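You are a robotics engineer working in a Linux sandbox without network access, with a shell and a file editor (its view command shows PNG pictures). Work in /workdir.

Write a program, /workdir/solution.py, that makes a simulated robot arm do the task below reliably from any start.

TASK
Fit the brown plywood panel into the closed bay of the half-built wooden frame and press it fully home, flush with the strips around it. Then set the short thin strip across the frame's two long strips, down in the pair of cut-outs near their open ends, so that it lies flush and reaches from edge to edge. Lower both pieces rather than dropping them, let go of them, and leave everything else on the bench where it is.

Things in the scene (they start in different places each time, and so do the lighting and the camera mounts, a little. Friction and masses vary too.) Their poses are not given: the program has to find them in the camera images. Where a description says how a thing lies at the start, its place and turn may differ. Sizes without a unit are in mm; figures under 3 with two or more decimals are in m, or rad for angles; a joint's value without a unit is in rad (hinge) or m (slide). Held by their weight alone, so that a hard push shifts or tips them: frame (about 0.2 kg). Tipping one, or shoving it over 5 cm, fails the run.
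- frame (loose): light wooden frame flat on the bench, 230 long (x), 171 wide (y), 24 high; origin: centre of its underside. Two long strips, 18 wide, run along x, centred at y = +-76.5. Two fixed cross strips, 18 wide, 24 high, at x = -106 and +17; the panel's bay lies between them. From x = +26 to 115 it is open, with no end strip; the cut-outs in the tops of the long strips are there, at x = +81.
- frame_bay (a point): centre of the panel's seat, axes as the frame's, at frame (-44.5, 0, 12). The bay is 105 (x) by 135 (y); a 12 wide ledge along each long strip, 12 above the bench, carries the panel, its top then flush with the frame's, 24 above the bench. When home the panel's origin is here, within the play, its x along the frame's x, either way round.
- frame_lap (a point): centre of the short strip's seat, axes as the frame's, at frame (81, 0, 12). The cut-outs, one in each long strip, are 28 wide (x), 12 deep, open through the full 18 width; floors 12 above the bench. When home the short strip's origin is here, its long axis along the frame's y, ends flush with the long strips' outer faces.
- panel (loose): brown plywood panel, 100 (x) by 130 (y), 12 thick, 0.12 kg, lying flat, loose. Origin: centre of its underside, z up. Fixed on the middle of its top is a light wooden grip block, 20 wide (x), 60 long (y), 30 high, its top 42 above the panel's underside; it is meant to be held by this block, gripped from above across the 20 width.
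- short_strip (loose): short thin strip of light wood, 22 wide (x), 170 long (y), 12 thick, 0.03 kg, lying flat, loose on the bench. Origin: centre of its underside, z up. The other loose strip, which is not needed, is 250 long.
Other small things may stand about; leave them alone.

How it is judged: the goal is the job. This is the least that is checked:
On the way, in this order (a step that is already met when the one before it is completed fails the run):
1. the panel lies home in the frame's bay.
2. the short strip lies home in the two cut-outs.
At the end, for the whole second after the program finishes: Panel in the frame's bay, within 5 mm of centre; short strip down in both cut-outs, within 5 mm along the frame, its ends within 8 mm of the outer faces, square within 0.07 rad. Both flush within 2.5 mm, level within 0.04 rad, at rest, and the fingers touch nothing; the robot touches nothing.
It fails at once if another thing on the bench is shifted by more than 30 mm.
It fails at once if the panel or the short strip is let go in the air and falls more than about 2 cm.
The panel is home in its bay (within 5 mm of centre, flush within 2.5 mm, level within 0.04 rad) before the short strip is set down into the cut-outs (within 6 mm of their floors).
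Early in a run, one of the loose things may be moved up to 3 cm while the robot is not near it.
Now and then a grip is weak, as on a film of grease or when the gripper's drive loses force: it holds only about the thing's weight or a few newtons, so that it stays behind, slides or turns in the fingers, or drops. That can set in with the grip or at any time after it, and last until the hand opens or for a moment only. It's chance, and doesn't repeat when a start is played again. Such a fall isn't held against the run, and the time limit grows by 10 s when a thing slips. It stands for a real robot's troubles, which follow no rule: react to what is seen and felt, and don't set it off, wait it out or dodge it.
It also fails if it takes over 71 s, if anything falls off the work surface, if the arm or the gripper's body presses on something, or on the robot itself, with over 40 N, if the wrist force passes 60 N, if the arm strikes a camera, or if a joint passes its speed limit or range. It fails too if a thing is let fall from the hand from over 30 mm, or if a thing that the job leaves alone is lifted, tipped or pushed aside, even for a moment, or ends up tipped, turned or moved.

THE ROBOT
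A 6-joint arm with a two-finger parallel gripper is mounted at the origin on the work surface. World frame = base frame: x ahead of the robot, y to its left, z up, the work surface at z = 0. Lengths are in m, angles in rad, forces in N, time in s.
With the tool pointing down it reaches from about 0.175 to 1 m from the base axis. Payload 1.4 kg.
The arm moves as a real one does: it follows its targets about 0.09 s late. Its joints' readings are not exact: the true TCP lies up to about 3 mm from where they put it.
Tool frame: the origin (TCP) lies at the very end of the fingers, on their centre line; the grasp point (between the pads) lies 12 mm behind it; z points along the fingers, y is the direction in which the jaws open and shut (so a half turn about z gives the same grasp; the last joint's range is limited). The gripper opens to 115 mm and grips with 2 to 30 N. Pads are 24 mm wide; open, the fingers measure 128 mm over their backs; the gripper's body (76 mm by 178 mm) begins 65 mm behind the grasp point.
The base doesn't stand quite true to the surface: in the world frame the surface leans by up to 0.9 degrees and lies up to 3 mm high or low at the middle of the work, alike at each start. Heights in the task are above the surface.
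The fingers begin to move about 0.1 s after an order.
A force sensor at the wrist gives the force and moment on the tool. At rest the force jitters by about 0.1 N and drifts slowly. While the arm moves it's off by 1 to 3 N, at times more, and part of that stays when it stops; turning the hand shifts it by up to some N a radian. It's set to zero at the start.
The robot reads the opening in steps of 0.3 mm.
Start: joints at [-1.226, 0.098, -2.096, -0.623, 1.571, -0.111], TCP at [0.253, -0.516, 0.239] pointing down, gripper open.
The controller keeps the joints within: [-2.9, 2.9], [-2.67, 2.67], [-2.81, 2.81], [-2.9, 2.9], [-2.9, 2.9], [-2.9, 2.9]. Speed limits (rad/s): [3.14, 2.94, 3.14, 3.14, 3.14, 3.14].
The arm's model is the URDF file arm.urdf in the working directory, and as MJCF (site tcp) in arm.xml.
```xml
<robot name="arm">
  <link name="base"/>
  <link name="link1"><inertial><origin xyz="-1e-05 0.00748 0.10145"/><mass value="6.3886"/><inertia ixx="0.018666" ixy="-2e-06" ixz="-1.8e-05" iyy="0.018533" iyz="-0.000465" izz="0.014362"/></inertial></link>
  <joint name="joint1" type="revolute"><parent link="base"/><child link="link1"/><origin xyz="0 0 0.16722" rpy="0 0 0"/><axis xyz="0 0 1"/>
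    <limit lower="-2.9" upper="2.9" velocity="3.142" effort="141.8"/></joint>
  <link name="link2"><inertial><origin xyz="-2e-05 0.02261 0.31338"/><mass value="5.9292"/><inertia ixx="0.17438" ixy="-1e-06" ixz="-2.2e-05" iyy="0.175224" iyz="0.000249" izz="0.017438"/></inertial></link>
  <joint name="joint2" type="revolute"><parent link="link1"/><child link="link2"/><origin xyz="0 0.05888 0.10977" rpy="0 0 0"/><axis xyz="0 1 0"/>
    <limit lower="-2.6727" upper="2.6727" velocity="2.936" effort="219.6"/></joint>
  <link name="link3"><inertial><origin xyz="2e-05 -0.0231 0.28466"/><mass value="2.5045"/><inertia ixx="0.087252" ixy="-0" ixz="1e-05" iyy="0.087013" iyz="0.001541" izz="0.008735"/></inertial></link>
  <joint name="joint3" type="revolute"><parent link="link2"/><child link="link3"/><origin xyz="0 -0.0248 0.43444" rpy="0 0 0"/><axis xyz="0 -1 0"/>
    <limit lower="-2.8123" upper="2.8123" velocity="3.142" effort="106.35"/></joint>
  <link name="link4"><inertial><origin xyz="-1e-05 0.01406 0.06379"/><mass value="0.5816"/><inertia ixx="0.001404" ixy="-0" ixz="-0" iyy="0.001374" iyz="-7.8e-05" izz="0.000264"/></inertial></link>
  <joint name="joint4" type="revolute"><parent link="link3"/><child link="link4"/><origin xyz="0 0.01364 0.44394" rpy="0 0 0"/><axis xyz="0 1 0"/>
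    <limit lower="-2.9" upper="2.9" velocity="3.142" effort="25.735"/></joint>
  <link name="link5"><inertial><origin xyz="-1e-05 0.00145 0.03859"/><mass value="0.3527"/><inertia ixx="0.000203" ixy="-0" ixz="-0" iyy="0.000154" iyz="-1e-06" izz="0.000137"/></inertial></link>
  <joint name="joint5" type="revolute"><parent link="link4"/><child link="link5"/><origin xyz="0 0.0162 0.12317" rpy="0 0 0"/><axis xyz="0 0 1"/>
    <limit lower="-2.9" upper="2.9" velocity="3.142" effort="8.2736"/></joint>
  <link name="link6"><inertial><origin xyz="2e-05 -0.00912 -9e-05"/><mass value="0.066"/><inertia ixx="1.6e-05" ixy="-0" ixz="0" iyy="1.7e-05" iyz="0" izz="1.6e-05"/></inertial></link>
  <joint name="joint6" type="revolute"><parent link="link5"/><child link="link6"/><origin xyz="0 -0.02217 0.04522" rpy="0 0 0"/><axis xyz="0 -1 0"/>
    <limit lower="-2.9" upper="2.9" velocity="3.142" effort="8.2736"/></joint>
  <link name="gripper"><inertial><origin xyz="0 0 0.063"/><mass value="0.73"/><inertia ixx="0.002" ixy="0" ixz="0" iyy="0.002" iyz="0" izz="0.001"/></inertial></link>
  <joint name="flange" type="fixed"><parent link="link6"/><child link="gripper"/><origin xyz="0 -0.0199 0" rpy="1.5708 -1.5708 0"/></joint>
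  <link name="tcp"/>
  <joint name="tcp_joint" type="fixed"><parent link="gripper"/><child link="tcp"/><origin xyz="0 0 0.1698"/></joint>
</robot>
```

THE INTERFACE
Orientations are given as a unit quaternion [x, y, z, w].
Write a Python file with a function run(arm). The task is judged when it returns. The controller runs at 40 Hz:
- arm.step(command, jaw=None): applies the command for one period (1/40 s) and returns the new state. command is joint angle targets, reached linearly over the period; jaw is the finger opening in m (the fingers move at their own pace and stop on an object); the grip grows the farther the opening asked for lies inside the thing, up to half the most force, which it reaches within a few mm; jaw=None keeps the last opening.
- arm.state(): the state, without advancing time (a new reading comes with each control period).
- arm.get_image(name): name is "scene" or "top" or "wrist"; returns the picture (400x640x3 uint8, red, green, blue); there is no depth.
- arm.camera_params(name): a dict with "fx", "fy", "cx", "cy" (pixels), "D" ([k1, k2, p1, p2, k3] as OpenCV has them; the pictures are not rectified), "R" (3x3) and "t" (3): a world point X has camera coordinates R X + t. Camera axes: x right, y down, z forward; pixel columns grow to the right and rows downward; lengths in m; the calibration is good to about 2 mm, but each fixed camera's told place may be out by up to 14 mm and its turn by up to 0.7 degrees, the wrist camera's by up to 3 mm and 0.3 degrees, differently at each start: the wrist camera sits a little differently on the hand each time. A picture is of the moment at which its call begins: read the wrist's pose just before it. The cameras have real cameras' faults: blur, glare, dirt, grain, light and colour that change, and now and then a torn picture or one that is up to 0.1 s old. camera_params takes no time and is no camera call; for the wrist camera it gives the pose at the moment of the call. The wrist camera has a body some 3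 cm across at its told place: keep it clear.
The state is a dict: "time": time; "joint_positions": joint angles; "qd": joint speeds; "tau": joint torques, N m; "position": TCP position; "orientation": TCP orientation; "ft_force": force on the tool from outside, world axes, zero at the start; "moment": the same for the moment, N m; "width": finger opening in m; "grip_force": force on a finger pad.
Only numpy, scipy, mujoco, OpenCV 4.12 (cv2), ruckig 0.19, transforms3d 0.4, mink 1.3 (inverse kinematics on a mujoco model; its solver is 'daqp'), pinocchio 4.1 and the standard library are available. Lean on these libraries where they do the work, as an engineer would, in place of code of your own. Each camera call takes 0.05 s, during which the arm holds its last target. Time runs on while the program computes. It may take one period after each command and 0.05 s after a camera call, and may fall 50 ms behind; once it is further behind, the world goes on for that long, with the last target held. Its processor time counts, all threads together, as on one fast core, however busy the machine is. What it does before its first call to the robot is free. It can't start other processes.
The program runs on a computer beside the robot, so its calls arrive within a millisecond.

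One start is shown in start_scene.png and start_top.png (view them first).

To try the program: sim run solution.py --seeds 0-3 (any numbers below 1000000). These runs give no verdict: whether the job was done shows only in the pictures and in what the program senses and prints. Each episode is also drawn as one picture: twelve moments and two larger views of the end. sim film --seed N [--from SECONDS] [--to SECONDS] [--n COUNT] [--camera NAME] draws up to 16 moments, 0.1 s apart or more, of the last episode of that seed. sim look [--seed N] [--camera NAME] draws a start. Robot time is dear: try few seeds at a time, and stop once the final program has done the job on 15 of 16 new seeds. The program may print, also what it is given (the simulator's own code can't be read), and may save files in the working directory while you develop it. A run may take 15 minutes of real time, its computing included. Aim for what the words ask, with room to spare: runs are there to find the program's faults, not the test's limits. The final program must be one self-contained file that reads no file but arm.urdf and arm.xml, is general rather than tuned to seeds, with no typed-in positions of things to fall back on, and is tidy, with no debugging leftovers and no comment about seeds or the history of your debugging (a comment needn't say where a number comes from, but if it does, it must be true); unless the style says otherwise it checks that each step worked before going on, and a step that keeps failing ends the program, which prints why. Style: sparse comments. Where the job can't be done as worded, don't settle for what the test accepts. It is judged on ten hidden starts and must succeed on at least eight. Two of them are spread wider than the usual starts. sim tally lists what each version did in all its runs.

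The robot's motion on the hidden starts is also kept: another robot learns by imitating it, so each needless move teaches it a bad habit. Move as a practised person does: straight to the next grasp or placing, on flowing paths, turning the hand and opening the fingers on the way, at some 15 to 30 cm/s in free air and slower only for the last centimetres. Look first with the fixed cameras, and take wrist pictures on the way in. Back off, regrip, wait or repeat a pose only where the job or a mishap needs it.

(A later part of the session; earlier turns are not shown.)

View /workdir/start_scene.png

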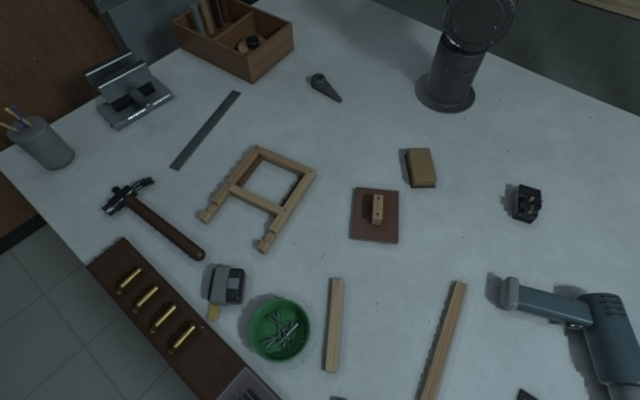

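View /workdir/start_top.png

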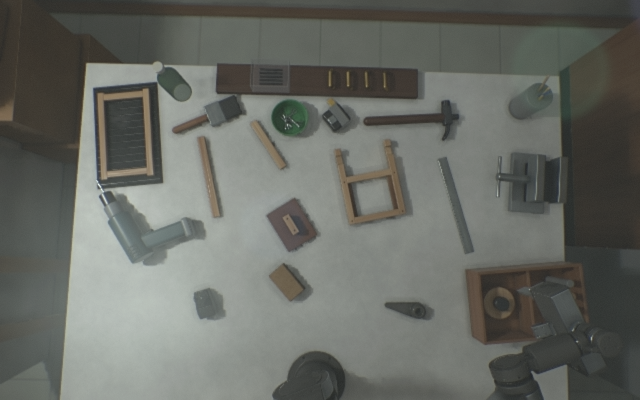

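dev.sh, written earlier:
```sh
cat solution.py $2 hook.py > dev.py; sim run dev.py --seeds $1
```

```bash
cd /workdir && cat -n solution.py
```

```bash
cd /workdir && cat ed.py dev.sh hook.py inj.py show.py; ls; sim tally | tail -30
```

```text
     1	"""Fit the panel into the frame's bay, then lay the short strip in the cut-outs."""
     2	import itertools
     3	from collections import deque
     4	from dataclasses import dataclass
     5	
     6	import cv2
     7	import mink
     8	import mujoco
     9	import numpy as np
    10	import ruckig
    11	from scipy.signal import fftconvolve
    12	from scipy.spatial.transform import Rotation
    13	
    14	cv2.setNumThreads(1)
    15	MM = 1e-3
    16	PERIOD = 1 / 40
    17	inv = np.linalg.inv
    18	
    19	
    20	class Failure(Exception):
    21	    """A step that could not be done; ends the program."""
    22	
    23	
    24	class Mishap(Exception):
    25	    """A step that went wrong and is worth another try."""
    26	
    27	
    28	class Lost(Mishap):
    29	    """The wrist camera does not show what it was sent to look at."""
    30	
    31	
    32	def pose(xyz=(0, 0, 0), yaw=0.0, pitch=0.0, roll=0.0):
    33	    T = np.eye(4)
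    34	    T[:3, :3] = Rotation.from_euler("ZYX", [yaw, pitch, roll]).as_matrix()
    35	    T[:3, 3] = xyz
    36	    return T
    37	
    38	
    39	def yaw_of(T):
    40	    return np.arctan2(T[1, 0], T[0, 0])
    41	
    42	
    43	def tilt_of(T):
    44	    return np.arccos(min(abs(T[2, 2]), 1.0))
    45	
    46	
    47	def wrap(angle, period=2 * np.pi):
    48	    return (angle + period / 2) % period - period / 2
    49	
    50	
    51	def apply(T, points):
    52	    return points @ T[:3, :3].T + T[:3, 3]
    53	
    54	
    55	# ---------------------------------------------------------------- shapes
    56	
    57	BENCH, WOOD, WALL, LEDGE, PLY, BLOCK, FINGER = range(7)     # WALL: a side face of WOOD
    58	
    59	# CONTRAST[a, b] weighs log RGB so that it is higher on material a, in front, than on b, behind.
    60	WARMTH = np.array([1, 0, -1], np.float32)
    61	REDNESS = np.array([1, -1.3, 0], np.float32)
    62	SCREW = np.array([-0.8, 0, 0.5], np.float32)
    63	CONTRAST = np.zeros((7, 7, 3), np.float32)
    64	CONTRAST[[WOOD, WALL, LEDGE, PLY, BLOCK], BENCH] = WARMTH
    65	CONTRAST[[WOOD, BLOCK], PLY] = (-0.5, 1.5, -0.5)
    66	CONTRAST[PLY, [WOOD, BLOCK]] = (0.5, -1.5, 0.5)
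    67	CONTRAST[[PLY, PLY, WOOD], [WALL, LEDGE, LEDGE]] = (0.2, 0.2, 0)
    68	
    69	
    70	class Shape:
    71	    """A union of boxes, each (x0, x1, y0, y1, z0, z1, material) in mm."""
    72	
    73	    def __init__(self, name, boxes):
    74	        self.name = name
    75	        table = np.array(boxes, float)
    76	        self.lo, self.hi = table[:, 0:6:2] * MM, table[:, 1:6:2] * MM
    77	        self.material = table[:, 6].astype(int)
    78	        self.corners = np.array([list(itertools.product(*zip(lo, hi)))
    79	                                 for lo, hi in zip(self.lo, self.hi)])
    80	        self.radius = np.linalg.norm(self.corners[..., :2], axis=-1).max()
    81	
    82	    def cast(self, origin, rays):
    83	        """Depth and material at which rays, given in the shape's axes, first hit it."""
    84	        rays = np.where(np.abs(rays) < 1e-9, 1e-9, rays).T[:, None]
    85	        a, b = (self.lo - origin).T[..., None] / rays, (self.hi - origin).T[..., None] / rays
    86	        entry = np.minimum(a, b)
    87	        near = entry.max(0)
    88	        near[near >= np.maximum(a, b).min(0)] = np.inf
    89	        first = near.argmin(0), np.arange(near.shape[1])
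    90	        material = self.material[first[0]]
    91	        return near[first], np.where((material == WOOD) & (near[first] > entry[2][first]), WALL, material)
    92	
    93	    def top_under(self, points):
    94	        """Height of the highest box that lies under any of the points."""
    95	        over = (points[:, None, :2] > self.lo[:, :2]) & (points[:, None, :2] < self.hi[:, :2])
    96	        return self.hi[over.all(-1).any(0), 2].max(initial=-np.inf)
    97	
    98	
    99	class Part(Shape):
   100	    """A shape that is looked for: by its outline from above, then by its edges."""
   101	
   102	    def __init__(self, name, boxes, top, colour, period, screws=(), bare=()):
   103	        super().__init__(name, boxes)
   104	        self.top, self.colour, self.period = top, colour, period
   105	        points, tangents = [], []
   106	        for box in self.corners:
   107	            for a, b in itertools.combinations(box, 2):
   108	                if np.count_nonzero(a != b) == 1:
   109	                    length = np.linalg.norm(b - a)
   110	                    n = max(int(length / (4 * MM)), 5 if a[2] == b[2] else 2)
   111	                    points.append(a + np.outer((np.arange(n) + 0.5) / n, b - a))
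   112	                    tangents.append(np.tile((b - a) / length, (n, 1)))
   113	        edge_count = sum(map(len, points))
   114	        angles = np.linspace(0, 2 * np.pi, 10, False)
   115	        ring = np.c_[np.cos(angles), np.sin(angles), 0 * angles]
   116	        for *centre, radius in screws:
   117	            points.append((centre + radius * ring) * MM)
   118	            tangents.append(np.cross(ring, (0, 0, 1)))
   119	        self.points, self.tangents = np.vstack(points), np.vstack(tangents)
   120	        self.on_screw = np.arange(len(self.points)) >= edge_count
   121	        self.half = int(self.radius / MM) + 30
   122	        self.plan = np.zeros((2 * self.half, 2 * self.half), np.float32)
   123	        for box, value in [(b, 1) for b in boxes] + [(b, -1.5) for b in bare]:
   124	            x0, x1, y0, y1 = (round(v + self.half) for v in box[:4])
   125	            self.plan[x0:x1, y0:y1] = value
   126	        self.blurred = {}
   127	
   128	    def templates(self, yaws, cell):
   129	        """Outline gradients, as complex numbers, on a grid of the given cell."""
   130	        step, n = cell / MM, int(self.half * MM / cell)
   131	        if cell not in self.blurred:
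   132	            self.blurred[cell] = cv2.GaussianBlur(self.plan, (0, 0), 0.7 * step)
   133	        out = []
   134	        for yaw in yaws:
   135	            c, s = step * np.cos(yaw), step * np.sin(yaw)
   136	            A = np.array([[c, -s], [s, c]])
   137	            M = np.c_[A, self.half - 0.5 - A @ [n, n]]
   138	            g = gradient(cv2.warpAffine(self.blurred[cell], M, (2 * n + 1, 2 * n + 1),
   139	                                        flags=cv2.INTER_LINEAR | cv2.WARP_INVERSE_MAP))
   140	            out.append(g / np.abs(g).sum())
   141	        return np.array(out)
   142	
   143	
   144	def mirrored(boxes):
   145	    return boxes + [(x0, x1, -y1, -y0, *rest) for x0, x1, y0, y1, *rest in boxes]
   146	
   147	
   148	FRAME = Part("frame", mirrored([(-115, 67, 67.5, 85.5, 0, 24, WOOD),
   149	                                (67, 95, 67.5, 85.5, 0, 12, WOOD),
   150	                                (95, 115, 67.5, 85.5, 0, 24, WOOD),
   151	                                (-97, 8, 55.5, 67.5, 0, 12, LEDGE)])
   152	             + [(-115, -97, -67.5, 67.5, 0, 24, WOOD), (8, 26, -67.5, 67.5, 0, 24, WOOD)],
   153	             top=24 * MM, colour=WARMTH, period=2 * np.pi,
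   154	             screws=[(x, y, 24, 2) for x in (-106, 12) for y in (-76.5, 76.5)])
   155	PANEL = Part("panel", [(-50, 50, -65, 65, 0, 12, PLY), (-10, 10, -30, 30, 12, 42, BLOCK)],
   156	             top=12 * MM, colour=REDNESS, period=np.pi, screws=[(0, y, 42, 2.9) for y in (-20, 20)])
   157	STRIP = Part("short strip", [(-11, 11, -85, 85, 0, 12, WOOD)],
   158	             top=12 * MM, colour=WARMTH, period=np.pi, bare=mirrored([(-11, 11, 90, 108)]))
   159	STRIP_ON_EDGE = Part("short strip on edge", [(-6, 6, -85, 85, 0, 22, WOOD)],
   160	                     top=22 * MM, colour=WARMTH, period=np.pi, bare=mirrored([(-6, 6, 90, 108)]))
   161	
   162	
   163	def fingers(width):
   164	    """What the fingers may hide from the wrist camera, in the tool frame."""
   165	    w = width / MM / 2
   166	    return Shape("fingers", mirrored([(-12, 12, w - 1.5, w + 6.5, -20, 1, FINGER),
   167	                                      (-13, 13, w - 1.5, w + 8, -45, -20, FINGER),
   168	                                      (-14, 14, w - 1.5, w + 11, -75, -45, FINGER)]))
   169	
   170	
   171	# ---------------------------------------------------------------- vision
   172	
   173	LOG = np.log(np.arange(256, dtype=np.float32) + 8)
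   174	
   175	
   176	def gradient(image):
   177	    return (cv2.Sobel(image, -1, 0, 1) + 1j * cv2.Sobel(image, -1, 1, 0)) / 8
   178	
   179	
   180	@dataclass
   181	class Fit:
   182	    pose: np.ndarray
   183	    support: float = 0.0        # share of the expected edge points that were found
   184	    count: int = 0              # how many were found
   185	    spread: np.ndarray = None   # uncertainty along and about the part's axes
   186	
   187	    def trusted(self, support=0.6):
   188	        return self.support > support and self.count >= 20
   189	
   190	    @property
   191	    def merit(self):
   192	        return self.count * self.support ** 3
   193	
   194	
   195	class View:
   196	    """One picture with its camera and, for the wrist camera, the hand."""
   197	
   198	    def __init__(self, arm, name):
   199	        state, p = arm.state(), arm.camera_params(name)
   200	        self.log = cv2.LUT(np.ascontiguousarray(arm.get_image(name)), LOG)
   201	        self.extrinsic = np.vstack([np.c_[p["R"], p["t"]], [0, 0, 0, 1]])
   202	        self.eye = inv(self.extrinsic)[:3, 3]
   203	        self.focal, self.centre = np.array([p["fx"], p["fy"]]), np.array([p["cx"], p["cy"]])
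   204	        self.distortion = p["D"]
   205	        self.tool = tool_pose(state)
   206	        self.hand = [(fingers(state["width"]), self.tool)] if name == "wrist" else []
   207	        self.limit = np.array(self.log.shape[1::-1]) - (4, 24 if self.hand else 4)
   208	
   209	    def project(self, points):
   210	        c = apply(self.extrinsic, points)
   211	        x, y = np.moveaxis(np.clip(c[..., :2] / np.maximum(c[..., 2:], 0.01), -1.4, 1.4), -1, 0)
   212	        k1, k2, p1, p2, k3 = self.distortion
   213	        r2 = x * x + y * y
   214	        k = 1 + r2 * (k1 + r2 * (k2 + r2 * k3))
   215	        return np.stack([x * k + 2 * p1 * x * y + p2 * (r2 + 2 * x * x),
   216	                         y * k + 2 * p2 * x * y + p1 * (r2 + 2 * y * y)], -1) * self.focal + self.centre
   217	
   218	    def inside(self, pixels):
   219	        return ((pixels > 3) & (pixels < self.limit)).all(-1)
   220	
   221	    def match(self, part, centre, reach, yaws, cell, hidden=()):
   222	        """Outline match scores over yaw, x and y round centre, and the x and y values."""
   223	        templates = part.templates(yaws, cell)
   224	        margin = templates.shape[1] // 2
   225	        xs, ys = (c + cell * np.arange(-n, n + 1)
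   226	                  for c, n in zip(centre, np.broadcast_to(reach, 2) // cell + margin))
   227	        grid = np.stack(np.broadcast_arrays(xs[:, None], ys, centre[2] + part.top), -1)
   228	        pixels = self.project(grid).astype(np.float32)
   229	        blur = 0.4 * cell * self.focal[0] / np.linalg.norm(self.eye - centre)
   230	        image = cv2.GaussianBlur(cv2.transform(self.log, part.colour[None]), (0, 0), blur)
   231	        clear = np.ones(image.shape, np.uint8)
   232	        for shape, T in [*self.hand, *hidden]:
   233	            for box in self.project(apply(T, shape.corners)):
   234	                cv2.fillConvexPoly(clear, cv2.convexHull(box.astype(np.int32)), 0)
   235	        clear = cv2.erode(cv2.remap(clear, pixels, None, cv2.INTER_NEAREST), np.ones((3, 3), np.uint8))
   236	        g = gradient(cv2.remap(image, pixels, None, cv2.INTER_LINEAR))
   237	        g *= clear / np.sqrt(np.abs(g) ** 2 + 0.025 ** 2)
   238	        scores = fftconvolve(g[None], templates[:, ::-1, ::-1].conj(), "valid", axes=(1, 2)).real
   239	        return scores, xs[margin:-margin], ys[margin:-margin]
   240	
   241	    def outline(self, part, T, others):
   242	        """The part's edge points that show against another material, with outward normals."""
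   243	        points, tangents = apply(T, part.points), part.tangents @ T[:3, :3].T
   244	        keep = self.inside(self.project(points)) & (~part.on_screw | bool(self.hand))
   245	        points, tangents, screw = points[keep], tangents[keep], part.on_screw[keep]
   246	        side = np.cross(tangents, points - self.eye)
   247	        side *= 0.002 * MM / np.linalg.norm(side, axis=1, keepdims=True)
   248	        rays = np.vstack([points - side, points + side]) - self.eye
   249	        depth, material = np.full(len(rays), np.inf), np.full(len(rays), BENCH)
   250	        own = np.zeros(len(rays), bool)
   251	        for shape, S in [(part, T), *others, *self.hand]:
   252	            d, m = shape.cast(apply(inv(S), self.eye), rays @ S[:3, :3])
   253	            nearer = d < depth
   254	            depth[nearer], material[nearer], own[nearer] = d[nearer], m[nearer], shape is part
   255	        depth, material, own = (a.reshape(2, -1) for a in (depth, material, own))
   256	        front, index = np.where(screw, 0, depth.argmin(0)), np.arange(len(points))
   257	        weights = CONTRAST[material[front, index], material[1 - front, index]]
   258	        weights[screw] = SCREW
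   259	        keep = own[front, index] & weights.any(1)
   260	        points, tangents, side = points[keep], tangents[keep], (side * (1 - 2 * front)[:, None])[keep]
   261	        pixels = self.project(points)
   262	        normals = (self.project(points + MM * tangents) - pixels)[:, ::-1] * (1, -1)
   263	        normals *= np.sign(((self.project(points + side) - pixels) * normals).sum(1))[:, None]
   264	        normals /= np.linalg.norm(normals, axis=1, keepdims=True) + 1e-12
   265	        return apply(inv(T), points), pixels, normals, weights[keep]
   266	
   267	    def edges(self, smooth, pixels, normals, weights, reach):
   268	        """Offset in pixels along each normal to the strongest edge, and whether there is one."""
   269	        steps = np.arange(-reach - 2, reach + 3)
   270	        lines = (pixels[:, None] + steps[:, None] * normals[:, None]).astype(np.float32)
   271	        samples = cv2.remap(smooth, lines, None, cv2.INTER_LINEAR, borderMode=cv2.BORDER_REPLICATE)
   272	        profile = np.einsum("nsc,nc->ns", samples, weights)
   273	        drop = profile[:, :-2] - profile[:, 2:]
   274	        best = (drop[:, 1:-1] * (1 - 0.4 * (steps[2:-2] / reach) ** 2)).argmax(1) + 1
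   275	        a, b, c = (drop[np.arange(len(drop)), best + k] for k in (-1, 0, 1))
   276	        shift = np.clip(0.5 * (c - a) / np.maximum(2 * b - a - c, 1e-6), -1, 1)
   277	        return steps[best + 1] + shift, b > np.clip(4 * np.percentile(np.abs(drop), 25), 0.012, 0.035)
   278	
   279	    def fit(self, part, guess, sigma, others=(), reaches=(12, 6, 4)):
   280	        """Align the part's edges with the picture; sigma says how far the guess may be out.
   281	
   282	        A seventh unknown takes up the pixel or so by which blur and glare fatten an outline.
< truncated lines 283-616 >
...vey(views, part, *WORK_AREA, self.others(part))
   617	                    if T is None:
   618	                        break
   619	                    self.where[part] = self.on_bench(T)
   620	            else:
   621	                return
   622	        raise Failure(f"the fixed cameras do not show the {part.name}")
   623	
   624	    def look_again(self, part, reach):
   625	        """Follow a part that may have moved, with the fixed cameras."""
   626	        views = [View(self.arm, name) for name in FIXED_CAMERAS]
   627	        T = survey(views, part, self.where[part][:3, 3] * (1, 1, 0), reach, self.others(part))
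   628	        if T is not None:
   629	            self.where[part] = self.on_bench(T)
   630	
   631	    def grasp_for(self, piece):
   632	        """Tool coordinates for gripping the piece with the fingertips clear of what is under them."""
   633	        T = self.where[piece.part]
   634	        if tilt_of(T) < (0.06 if piece.part is PANEL else 0.2):
   635	            T = pose(T[:3, 3], yaw_of(T))
   636	        across = np.linspace(-1, 1, 9) * (piece.opening / 2 + 8 * MM)
   637	        tips = np.array(list(itertools.product(np.linspace(-14, 14, 4) * MM, across, [0])))
   638	        options = []
   639	        for y in piece.holds:
   640	            grip = T @ pose((0, y, piece.grip_height), np.pi / 2) @ DOWN
   641	            tops = [S[2, 3] + shape.top_under(apply(inv(S) @ grip, tips)) for shape, S in self.others(piece.part)]
   642	            lift = max(max(self.on_bench(grip)[2, 3], *tops) + FINGER_GAP - grip[2, 3], 0)
   643	            options.append((max(lift, 7 * MM), pose((0, 0, lift)) @ grip))
   644	        grip = min(options, key=lambda option: option[0])[1]
   645	        return self.hand.nearest([grip @ turn for turn in HALF_TURNS])
   646	
   647	    def seat_for(self, piece):
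   648	        """Tool coordinates that put the held piece in its seat."""
   649	        seat, held = self.on_bench(self.where[FRAME]) @ piece.seat, self.held
   650	        seat[2, 3] = self.on_bench(seat)[2, 3] + piece.seat[2, 3]
   651	        if tilt_of(held) < 0.05:
   652	            held = DOWN @ pose((DOWN @ held)[:3, 3], yaw_of(DOWN @ held))
   653	        return self.hand.nearest([seat @ turn @ inv(held) for turn in HALF_TURNS])
   654	
   655	    def travel(self, goal, z):
   656	        """Set off to go over goal at height z, first climbing out if the hand is low."""
   657	        hand = self.hand
   658	        if z > hand.goal[2] + 0.02:
   659	            hand.rise(z)
   660	            hand.aim(goal, axes=FLAT, delay=0.35)
   661	        else:
   662	            hand.aim(goal * FLAT + z * HEIGHT)
   663	
   664	    def home_in(self, observe, target, clearance, tolerance, known):
   665	        """Come down to clearance above a target that wrist pictures keep correcting.
   666	
   667	        Unless the target is already known from close by, the first picture is taken on arriving.
   668	        """
   669	        hand, high = self.hand, self.hand.goal[2]
   670	        last, misses = target() if known else None, 0
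   671	        if not known:
   672	            hand.run(0.35)
   673	            hand.aim(target()[2] + clearance, DESCENT, HEIGHT)
   674	            hand.wait(0.125)
   675	        for _ in range(6):
   676	            if last is not None:
   677	                aligned = hand.aim(last, DESCENT, FLAT)
   678	                hand.aim(last[2] + clearance, DESCENT, HEIGHT)
   679	                hand.wait(max(aligned + 0.05, hand.end - hand.clock - 0.1) - 0.15)
   680	                hand.aim(hand.goal[2] - 6 * MM, GENTLE, HEIGHT)     # creep on during the picture
   681	                hand.wait(0.15)
   682	            if any(observe(last is not None) for _ in range(2)):
   683	                goal = target()
   684	                if last is not None and np.abs((goal - last) * METRIC * (FLAT + HEIGHT / 2)).max() < tolerance:
   685	                    return goal
   686	                last = goal
   687	            elif misses < 2:
   688	                hand.aim(high + 0.04 * misses, DESCENT, HEIGHT)
   689	                hand.run(-0.1)
   690	                last, misses = None, misses + 1
   691	            else:
   692	                break
   693	        raise Lost("the wrist camera gives no steady view")
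   694	
   695	    def find_fallen(self, piece):
   696	        """Look down on where the piece was lost; return the piece as it now lies."""
   697	        hand, guess = self.hand, self.on_bench(self.where[piece.part])
   698	        over = hand.nearest([guess @ pose(yaw=np.pi / 2) @ DOWN @ turn for turn in HALF_TURNS])
   699	        over[:2] += 0.03 * np.array([np.cos(over[3]), np.sin(over[3])])     # puts it mid-picture
   700	        forms = (piece, EDGE_PIECE) if piece is STRIP_PIECE else (piece,)
   701	        for height in (0.145, 0.22):
   702	            self.travel(over, height)
   703	            hand.run(-0.05)
   704	            view = View(self.arm, "wrist")
   705	            fits = [(search(view, form.part, guess, guess[2, 3], self.others(piece.part), False, True), form)
   706	                    for form in forms]
   707	            fit, form = max(fits, key=lambda pair: pair[0].merit if pair[0] else 0)
   708	            if fit:
   709	                del self.where[piece.part]
   710	                self.note(form.part, fit, fallen=True)
   711	                return form
   712	        raise Lost("it is not where it was lost")
   713	
   714	    def lay_flat(self):
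   715	        """Take the strip that stands on its edge and tip it over on top of the frame."""
   716	        hand = self.hand
   717	        try:
   718	            self.pick(EDGE_PIECE, fallen=True)
   719	            goal = self.seat_for(EDGE_PIECE)
   720	            self.travel(goal, goal[2] + 0.06)
   721	            hand.run(0.2)
   722	            hand.sink(goal, APPROACH, beyond=8 * MM)
   723	            hand.feel(TOUCH_FORCE)
   724	            hand.stop()
   725	            self.release(EDGE_PIECE)
   726	            hand.aim(hand.goal - 0.05 * np.r_[hand.tool[:3, 2], 0, 0, 0], DESCENT)
   727	            hand.run(0.3)
   728	        finally:
   729	            self.where[STRIP] = self.where.pop(STRIP_ON_EDGE)
   730	
   731	    def pick(self, piece, fallen):
   732	        hand, part = self.hand, piece.part
   733	
   734	        def observe(close):
   735	            fit = self.locate(View(self.arm, "wrist"), part, close, fallen)
   736	            return fit and (not close or fallen or fit.spread[1] < 5 * MM)
   737	
   738	        hand.jaw = piece.opening
   739	        if not fallen:
   740	            self.travel(self.grasp_for(piece), LOOK_HEIGHT)
   741	        goal = self.home_in(observe, lambda: self.grasp_for(piece), piece.clearance, 6 * MM, known=fallen)
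   742	        # Fingers that close while brushing the bench jam, so a low grip ends with a slight lift.
   743	        low = piece.grip_height < FINGER_GAP
   744	        hand.sink(goal, APPROACH / 2 if fallen else APPROACH, beyond=low * MM)
   745	        touched = hand.feel(PRESS_FORCE - 2 * low, lead=-0.05 if low else 0.2)
   746	        if touched:
   747	            hand.stop(2 * MM)
   748	            hand.wait(0.1)
   749	            if hand.goal[2] > goal[2] + 8 * MM:
   750	                raise Mishap("the fingers came down on something")
   751	        elif low:
   752	            hand.rise(hand.goal[2] + 1.5 * MM)
   753	        hand.jaw = piece.width - 10 * MM
   754	        self.confirm_grip(piece)
   755	
   756	    def confirm_grip(self, piece):
   757	        hand = self.hand
   758	        for _ in range(16):
   759	            before = hand.state["width"]
   760	            hand.tick()
   761	            if hand.state["grip_force"] > 1 and before - hand.state["width"] < 0.5 * MM:
   762	                break
   763	        if abs(hand.state["width"] - piece.width) > 3.5 * MM:
   764	            raise Mishap("the fingers did not close on it")
   765	        hand.held_width, hand.last_held_at = hand.state["width"], hand.tool
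   766	        held = DOWN @ inv(hand.tool) @ self.where[piece.part]
   767	        self.held = self.gripped = DOWN @ pose(held[:3, 3] * (1, 0, 1), np.copysign(np.pi / 2, yaw_of(held)))
   768	
   769	    def observe_held(self, piece, close):
   770	        """Measure the frame and the held piece in one wrist picture."""
   771	        view, part = View(self.arm, "wrist"), piece.part
   772	        self.where[part] = view.tool @ self.held
   773	        frame = self.locate(view, FRAME, close)
   774	        others = self.others(part)
   775	        slips = (view.fit(part, view.tool @ pose((0, 0, slide), pitch=turn) @ self.gripped, SHIFTED, others,
   776	                          (20, 10, 6, 4)) for turn in (0, -0.2, 0.2) for slide in (0, 10 * MM))
   777	        fit = best_of(itertools.chain([view.fit(part, view.tool @ self.gripped, GRIPPED, others)], slips), 0.7)
   778	        if fit.trusted():
   779	            self.held = inv(view.tool) @ fit.pose
   780	        return frame
   781	
   782	    def place(self, piece):
   783	        """Lower the held piece into its seat and press it; True if it came to a firm stop there."""
   784	        hand = self.hand
   785	        self.travel(self.seat_for(piece), CARRY_HEIGHT + self.held[2, 3])
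   786	        for attempt in range(3):
   787	            if attempt:
   788	                print(f"the {piece.part.name} caught on the rim")
   789	                hand.rise(hand.goal[2] + SEAT_CLEARANCE)
   790	                hand.run(0.2)
   791	            goal = self.home_in(lambda close: self.observe_held(piece, close),
   792	                                lambda: self.seat_for(piece), SEAT_CLEARANCE, 5 * MM, known=attempt > 0)
   793	            hand.sink(goal, GENTLE, beyond=6 * MM)
   794	            early = hand.feel(TOUCH_FORCE) and hand.tool[2, 3] > goal[2] + 6 * MM
   795	            if not early:
   796	                break
   797	            hand.stop()
   798	            self.observe_held(piece, close=True)
   799	            if self.lines_up(piece, hand.tool @ self.held, slack=-0.5 * MM):
   800	                hand.aim(goal[2] - 4 * MM, CREEP, HEIGHT)
   801	                break
   802	        firm = hand.feel(PRESS_FORCE, floor=hand.tool[2, 3] - 2.5 * MM)
   803	        hand.wait(0.05 * firm)
   804	        hand.stop()
   805	        return firm and not early
   806	
   807	    def release(self, piece):
   808	        self.where[piece.part] = self.hand.last_held_at @ self.held
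   809	        self.hand.jaw, self.hand.held_width, self.held = piece.opening, None, None
   810	        self.hand.wait(0.15)
   811	
   812	    def lines_up(self, piece, T, slack):
   813	        """Whether the piece at T is within its play of the seat, seen from above."""
   814	        error = inv(self.where[FRAME] @ piece.seat) @ T
   815	        swing = piece.part.hi[0, 1] * abs(wrap(yaw_of(error), np.pi))
   816	        return (np.abs(error[:2, 3]) + (swing, 0) < np.add(piece.play, slack)).all()
   817	
   818	    def looks_home(self, piece, pressed):
   819	        view, part = View(self.arm, "wrist"), piece.part
   820	        self.where[part] = self.where[FRAME] @ piece.seat
   821	        frame = self.locate(view, FRAME, close=True)
   822	        if frame:
   823	            self.where[FRAME] = frame.pose
   824	        seat, others = self.where[FRAME] @ piece.seat, self.others(part)
   825	        seated, free = (view.fit(part, seat, sigma, others) for sigma in (SEATED, FALLEN))
   826	        self.where[part] = seated.pose
   827	        raised = (free.trusted(seated.support + 0.1)
   828	                  and (inv(seat) @ free.pose)[2, 3] > 3 * MM + 2 * free.spread[2])
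   829	        return (seated.trusted(0.55 if pressed else 0.65) and not raised
   830	                and self.lines_up(piece, seated.pose, slack=2 * MM if pressed else 0.5 * MM))
   831	
   832	    def inspect(self, piece, pressed, at_once):
   833	        """Whether the piece lies home: from where the hand is if at_once, else from above."""
   834	        if np.linalg.norm((self.where[piece.part] - self.where[FRAME] @ piece.seat)[:2, 3]) > 0.015:
   835	            return False
   836	        if at_once and self.looks_home(piece, pressed):
   837	            return True
   838	        self.hand.rise(LOOK_HEIGHT)
   839	        self.hand.run()
   840	        return any(self.looks_home(piece, pressed) for _ in range(2))
   841	
   842	    def fit_piece(self, piece, last):
   843	        hand, part = self.hand, piece.part
   844	        searches = 0
   845	        for attempt in range(ATTEMPTS):
   846	            pressed = lost = False
   847	            try:
   848	                if attempt and self.find_fallen(piece) is EDGE_PIECE:
   849	                    print("the short strip stands on its edge")
   850	                    self.lay_flat()
   851	                    continue
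   852	                self.pick(piece, fallen=attempt > 0)
   853	                pressed = self.place(piece)
   854	            except Mishap as mishap:
   855	                print(f"{part.name}: {mishap}")
   856	                lost = isinstance(mishap, Lost)
   857	                if hand.held_width:
   858	                    self.set_down()
   859	            if self.held is not None:
   860	                self.release(piece)
   861	            hand.jaw = piece.opening
   862	            if self.inspect(piece, pressed, at_once=pressed and not last):
   863	                return
   864	            print(f"the {part.name} is not home")
   865	            if lost:
   866	                searches += 1
   867	                if searches > 2:
   868	                    raise Failure(f"the {part.name} is not seen lying where it can be gripped")
   869	                self.travel(self.park, self.park[2])
   870	                hand.run()
   871	                self.look_again(FRAME, 0.06)
   872	                self.look_again(part, 0.15)
   873	        raise Failure(f"the {part.name} is not home after {ATTEMPTS} tries")
   874	
   875	    def set_down(self):
   876	        """Lower whatever is in the hand until it rests on something."""
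   877	        hand = self.hand
   878	        hand.run()
   879	        hand.sink(hand.goal * FLAT + self.held[2, 3] * HEIGHT, GENTLE)
   880	        try:
   881	            hand.feel(TOUCH_FORCE)
   882	            hand.stop()
   883	        except Mishap:
   884	            pass
   885	
   886	
   887	def run(arm):
   888	    job = Job(arm)
   889	    try:
   890	        job.look_round()
   891	        job.fit_piece(PANEL_PIECE, last=False)
   892	        job.look_again(STRIP, 0.06)
   893	        job.fit_piece(STRIP_PIECE, last=True)
   894	        print("the panel and the short strip are home")
   895	    except Failure as failure:
   896	        print(f"stopped: {failure}")
```

```text
class Ed:
    def __init__(s): s.s=open('/workdir/solution.py').read()
    def rep(s,a,b):
        assert s.s.count(a)==1,(s.s.count(a),a); s.s=s.s.replace(a,b)
    def between(s,a,b,new):
        i=s.s.index(a); j=s.s.index(b,i); s.s=s.s[:i]+new+s.s[j:]
    def save(s): open('/workdir/solution.py','w').write(s.s)
cat solution.py $2 hook.py > dev.py; sim run dev.py --seeds $1


import pickle as _p, time as _t
_run=run
def run(arm):
    rec=dict(steps=[],shots=[],fits=[],ev=[])
    class A:
        def state(s): return arm.state()
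        def camera_params(s,n): return arm.camera_params(n)
        def get_image(s,n):
            st,p=arm.state(),arm.camera_params(n); im=arm.get_image(n); rec['shots'].append((n,st,p,im)); return im
        def step(s,q,jaw=None):
            st=arm.step(q,jaw); rec['steps'].append((np.array(q),jaw,st)); return st
    f0=View.fit
    def fit(s,part,guess,sigma,others=(),*a):
        r=f0(s,part,guess,sigma,others,*a)
        if s.hand: rec['fits'].append((len(rec['shots'])-1,part.name,r.pose,r.support,r.count,[(o.name,T) for o,T in others],r.spread))
        return r
    View.fit=fit
    h0=Job.lines_up
    def lu(s,piece,T,slack):
        e=inv(s.where[FRAME]@piece.seat)@T; r=h0(s,piece,T,slack)
        print('  t=%.1f'%arm.state()['time'],piece.part.name,'err',np.round(e[:3,3]*1e3,1),'yaw %.3f'%(wrap(yaw_of(e),np.pi)),r,['%.2f'%f[3] for f in rec['fits'][-2:]]); return r
    Job.lines_up=lu
    s0=Hand.sink
    def sink(s,goal,*a,**k): s.dz=goal[2]; s0(s,goal,*a,**k)
    Hand.sink=sink
    e0=Hand.feel
    def feel(s,*a,**k):
        g=s.dz; r=e0(s,*a,**k); (r or s.held_width) and print('  t=%.1f feel'%s.state['time'],r,'z-goal %.1f'%((s.state['position'][2]-g)*1e3),'grip %.1f'%s.state['grip_force']); return r
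    Hand.feel=feel
    try: _run(A())
    finally:
        View.fit=f0; Job.lines_up=h0; Hand.sink=s0; Hand.feel=e0
        n='data/r_%d.pkl'%(_t.time_ns()//1000%10**10); _p.dump(rec,open(n,'wb')); print(n)

_tick=Hand.tick; _place=Job.place; _st=dict(job=None,done=set(),n=0)
def _pl(s,piece):
    _st['job']=(s,piece); return _place(s,piece)
def _tk(h):
    if _st['job'] and h.held_width:
        s,pc=_st['job']; d=np.linalg.norm((h.tool-s.where[FRAME]@pc.seat)[:2,3])
        if pc.part.name not in _st['done'] and d<DIST[pc.part is STRIP]:
            _st['done'].add(pc.part.name); _st['n']=7; print('  INJECT t=%.1f'%h.state['time'],pc.part.name)
    if _st['n']>0:
        _st['n']-=1; j=h.jaw; h.jaw=.027
        try: _tick(h)
        finally: h.jaw=j
    else: _tick(h)
_run0=run
def run(arm):
    _st.update(job=None,done=set(),n=0); Hand.tick=_tk; Job.place=_pl; _run0(arm)
import sys,pickle
from solution import *
np.set_printoptions(precision=3,suppress=True,linewidth=170)
class Fake:
    def __init__(s,st,p,im): s.a=(st,p,im)
    def state(s): return s.a[0]
    def camera_params(s,n): return s.a[1]
    def get_image(s,n): return s.a[2]
P={p.name:p for p in(FRAME,PANEL,STRIP,STRIP_ON_EDGE)}
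r=pickle.load(open(sys.argv[1],'rb')); ims=[]
for i,(n,st,p,im) in enumerate(r['shots']):
    if n!='wrist': continue
    v=View(Fake(st,p,im),n); o=im[:,:,::-1].copy(); sm=cv2.GaussianBlur(v.log,(0,0),1)
    for name in P:
        fs=[f for f in r['fits'] if f[0]==i and f[1]==name]
        if not fs: continue
        _,_,T,sup,cnt,oth,spr=max(fs,key=lambda f:f[3]*f[4])
        h=DOWN@inv(v.tool)@T
        print('%.2f'%st['time'],name,T[:3,3]*1e3,'yaw %.3f'%yaw_of(T),T[:2,2],'sup %.2f %d'%(sup,cnt),'intool',h[:3,3]*1e3,'sd',None if spr is None else np.round(spr[:3]*1e3,1))
        l,px,nn,w=v.outline(P[name],T,[(P[a],b) for a,b in oth])
        if len(px):
          off,f=v.edges(sm,px,nn,w,4)
          for a,oo,ff in zip(px,off,f): cv2.circle(o,tuple((a*16).astype(int)),20,((0,255,0) if name=='frame' else (255,255,0)) if ff and abs(oo)<1.8 else (0,0,255),-1,cv2.LINE_AA,4)
    cv2.putText(o,'%.2f'%st['time'],(5,390),0,.7,(255,0,255),2); ims.append(o)
ims=ims[int(sys.argv[2]) if len(sys.argv)>2 else 0:][:12]
while len(ims)%3: ims.append(ims[0]*0)
cv2.imwrite('pics/show.png',np.vstack([np.hstack(ims[k:k+3]) for k in range(0,len(ims),3)]))
arm.urdf
arm.xml
bench.py
coarse.py
data
dev.py
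dev.sh
ed.py
grab.py
hook.py
hover.py
inj.py
inj1.py
m.py
m2.py
pics
refit.py
scr.py
show.py
solution.py
start_scene.png
start_top.png
t1.py
t2.py
trace.py_
vis.py
versions 1-1: 12 runs
version 2, hover.py: 3 runs, on seeds 6,9,11; peak wrist force 2 N, highest fall 0 mm, largest shift of a thing to be left alone 0 mm
version 3, dev.py: 1 runs, on seeds 0; peak wrist force 16 N, highest fall 0 mm, largest shift of a thing to be left alone 0 mm
version 4, dev.py: 4 runs, on seeds 0-3; peak wrist force 23 N, highest fall 44 mm, largest shift of a thing to be left alone 0 mm
version 5, dev.py: 4 runs, on seeds 0-3; peak wrist force 46 N, highest fall 0 mm, largest shift of a thing to be left alone 0 mm
version 6, dev.py: 6 runs, on seeds 0,4-8; peak wrist force 12 N, highest fall 0 mm, largest shift of a thing to be left alone 0 mm
version 7, dev.py: 2 runs, on seeds 10-11; peak wrist force 65 N, highest fall 44 mm, largest shift of a thing to be left alone 0 mm
version 8, dev.py: 2 runs, on seeds 12-13; peak wrist force 18 N, highest fall 53 mm, largest shift of a thing to be left alone 0 mm
version 9, dev.py: 1 runs, on seeds 14; peak wrist force 34 N, highest fall 46 mm, largest shift of a thing to be left alone 0 mm
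version 10, dev.py: 2 runs, on seeds 10,15; peak wrist force 10 N, highest fall 39 mm, largest shift of a thing to be left alone 0 mm
version 11, dev.py: 2 runs, on seeds 16-17; peak wrist force 11 N, highest fall 40 mm, largest shift of a thing to be left alone 0 mm
version 12, dev.py: 2 runs, on seeds 16-17; peak wrist force 18 N, highest fall 30 mm, largest shift of a thing to be left alone 0 mm
version 13, dev.py: 1 runs, on seeds 15; peak wrist force 19 N, highest fall 32 mm, largest shift of a thing to be left alone 0 mm
The program as it stands hasn't run.
```

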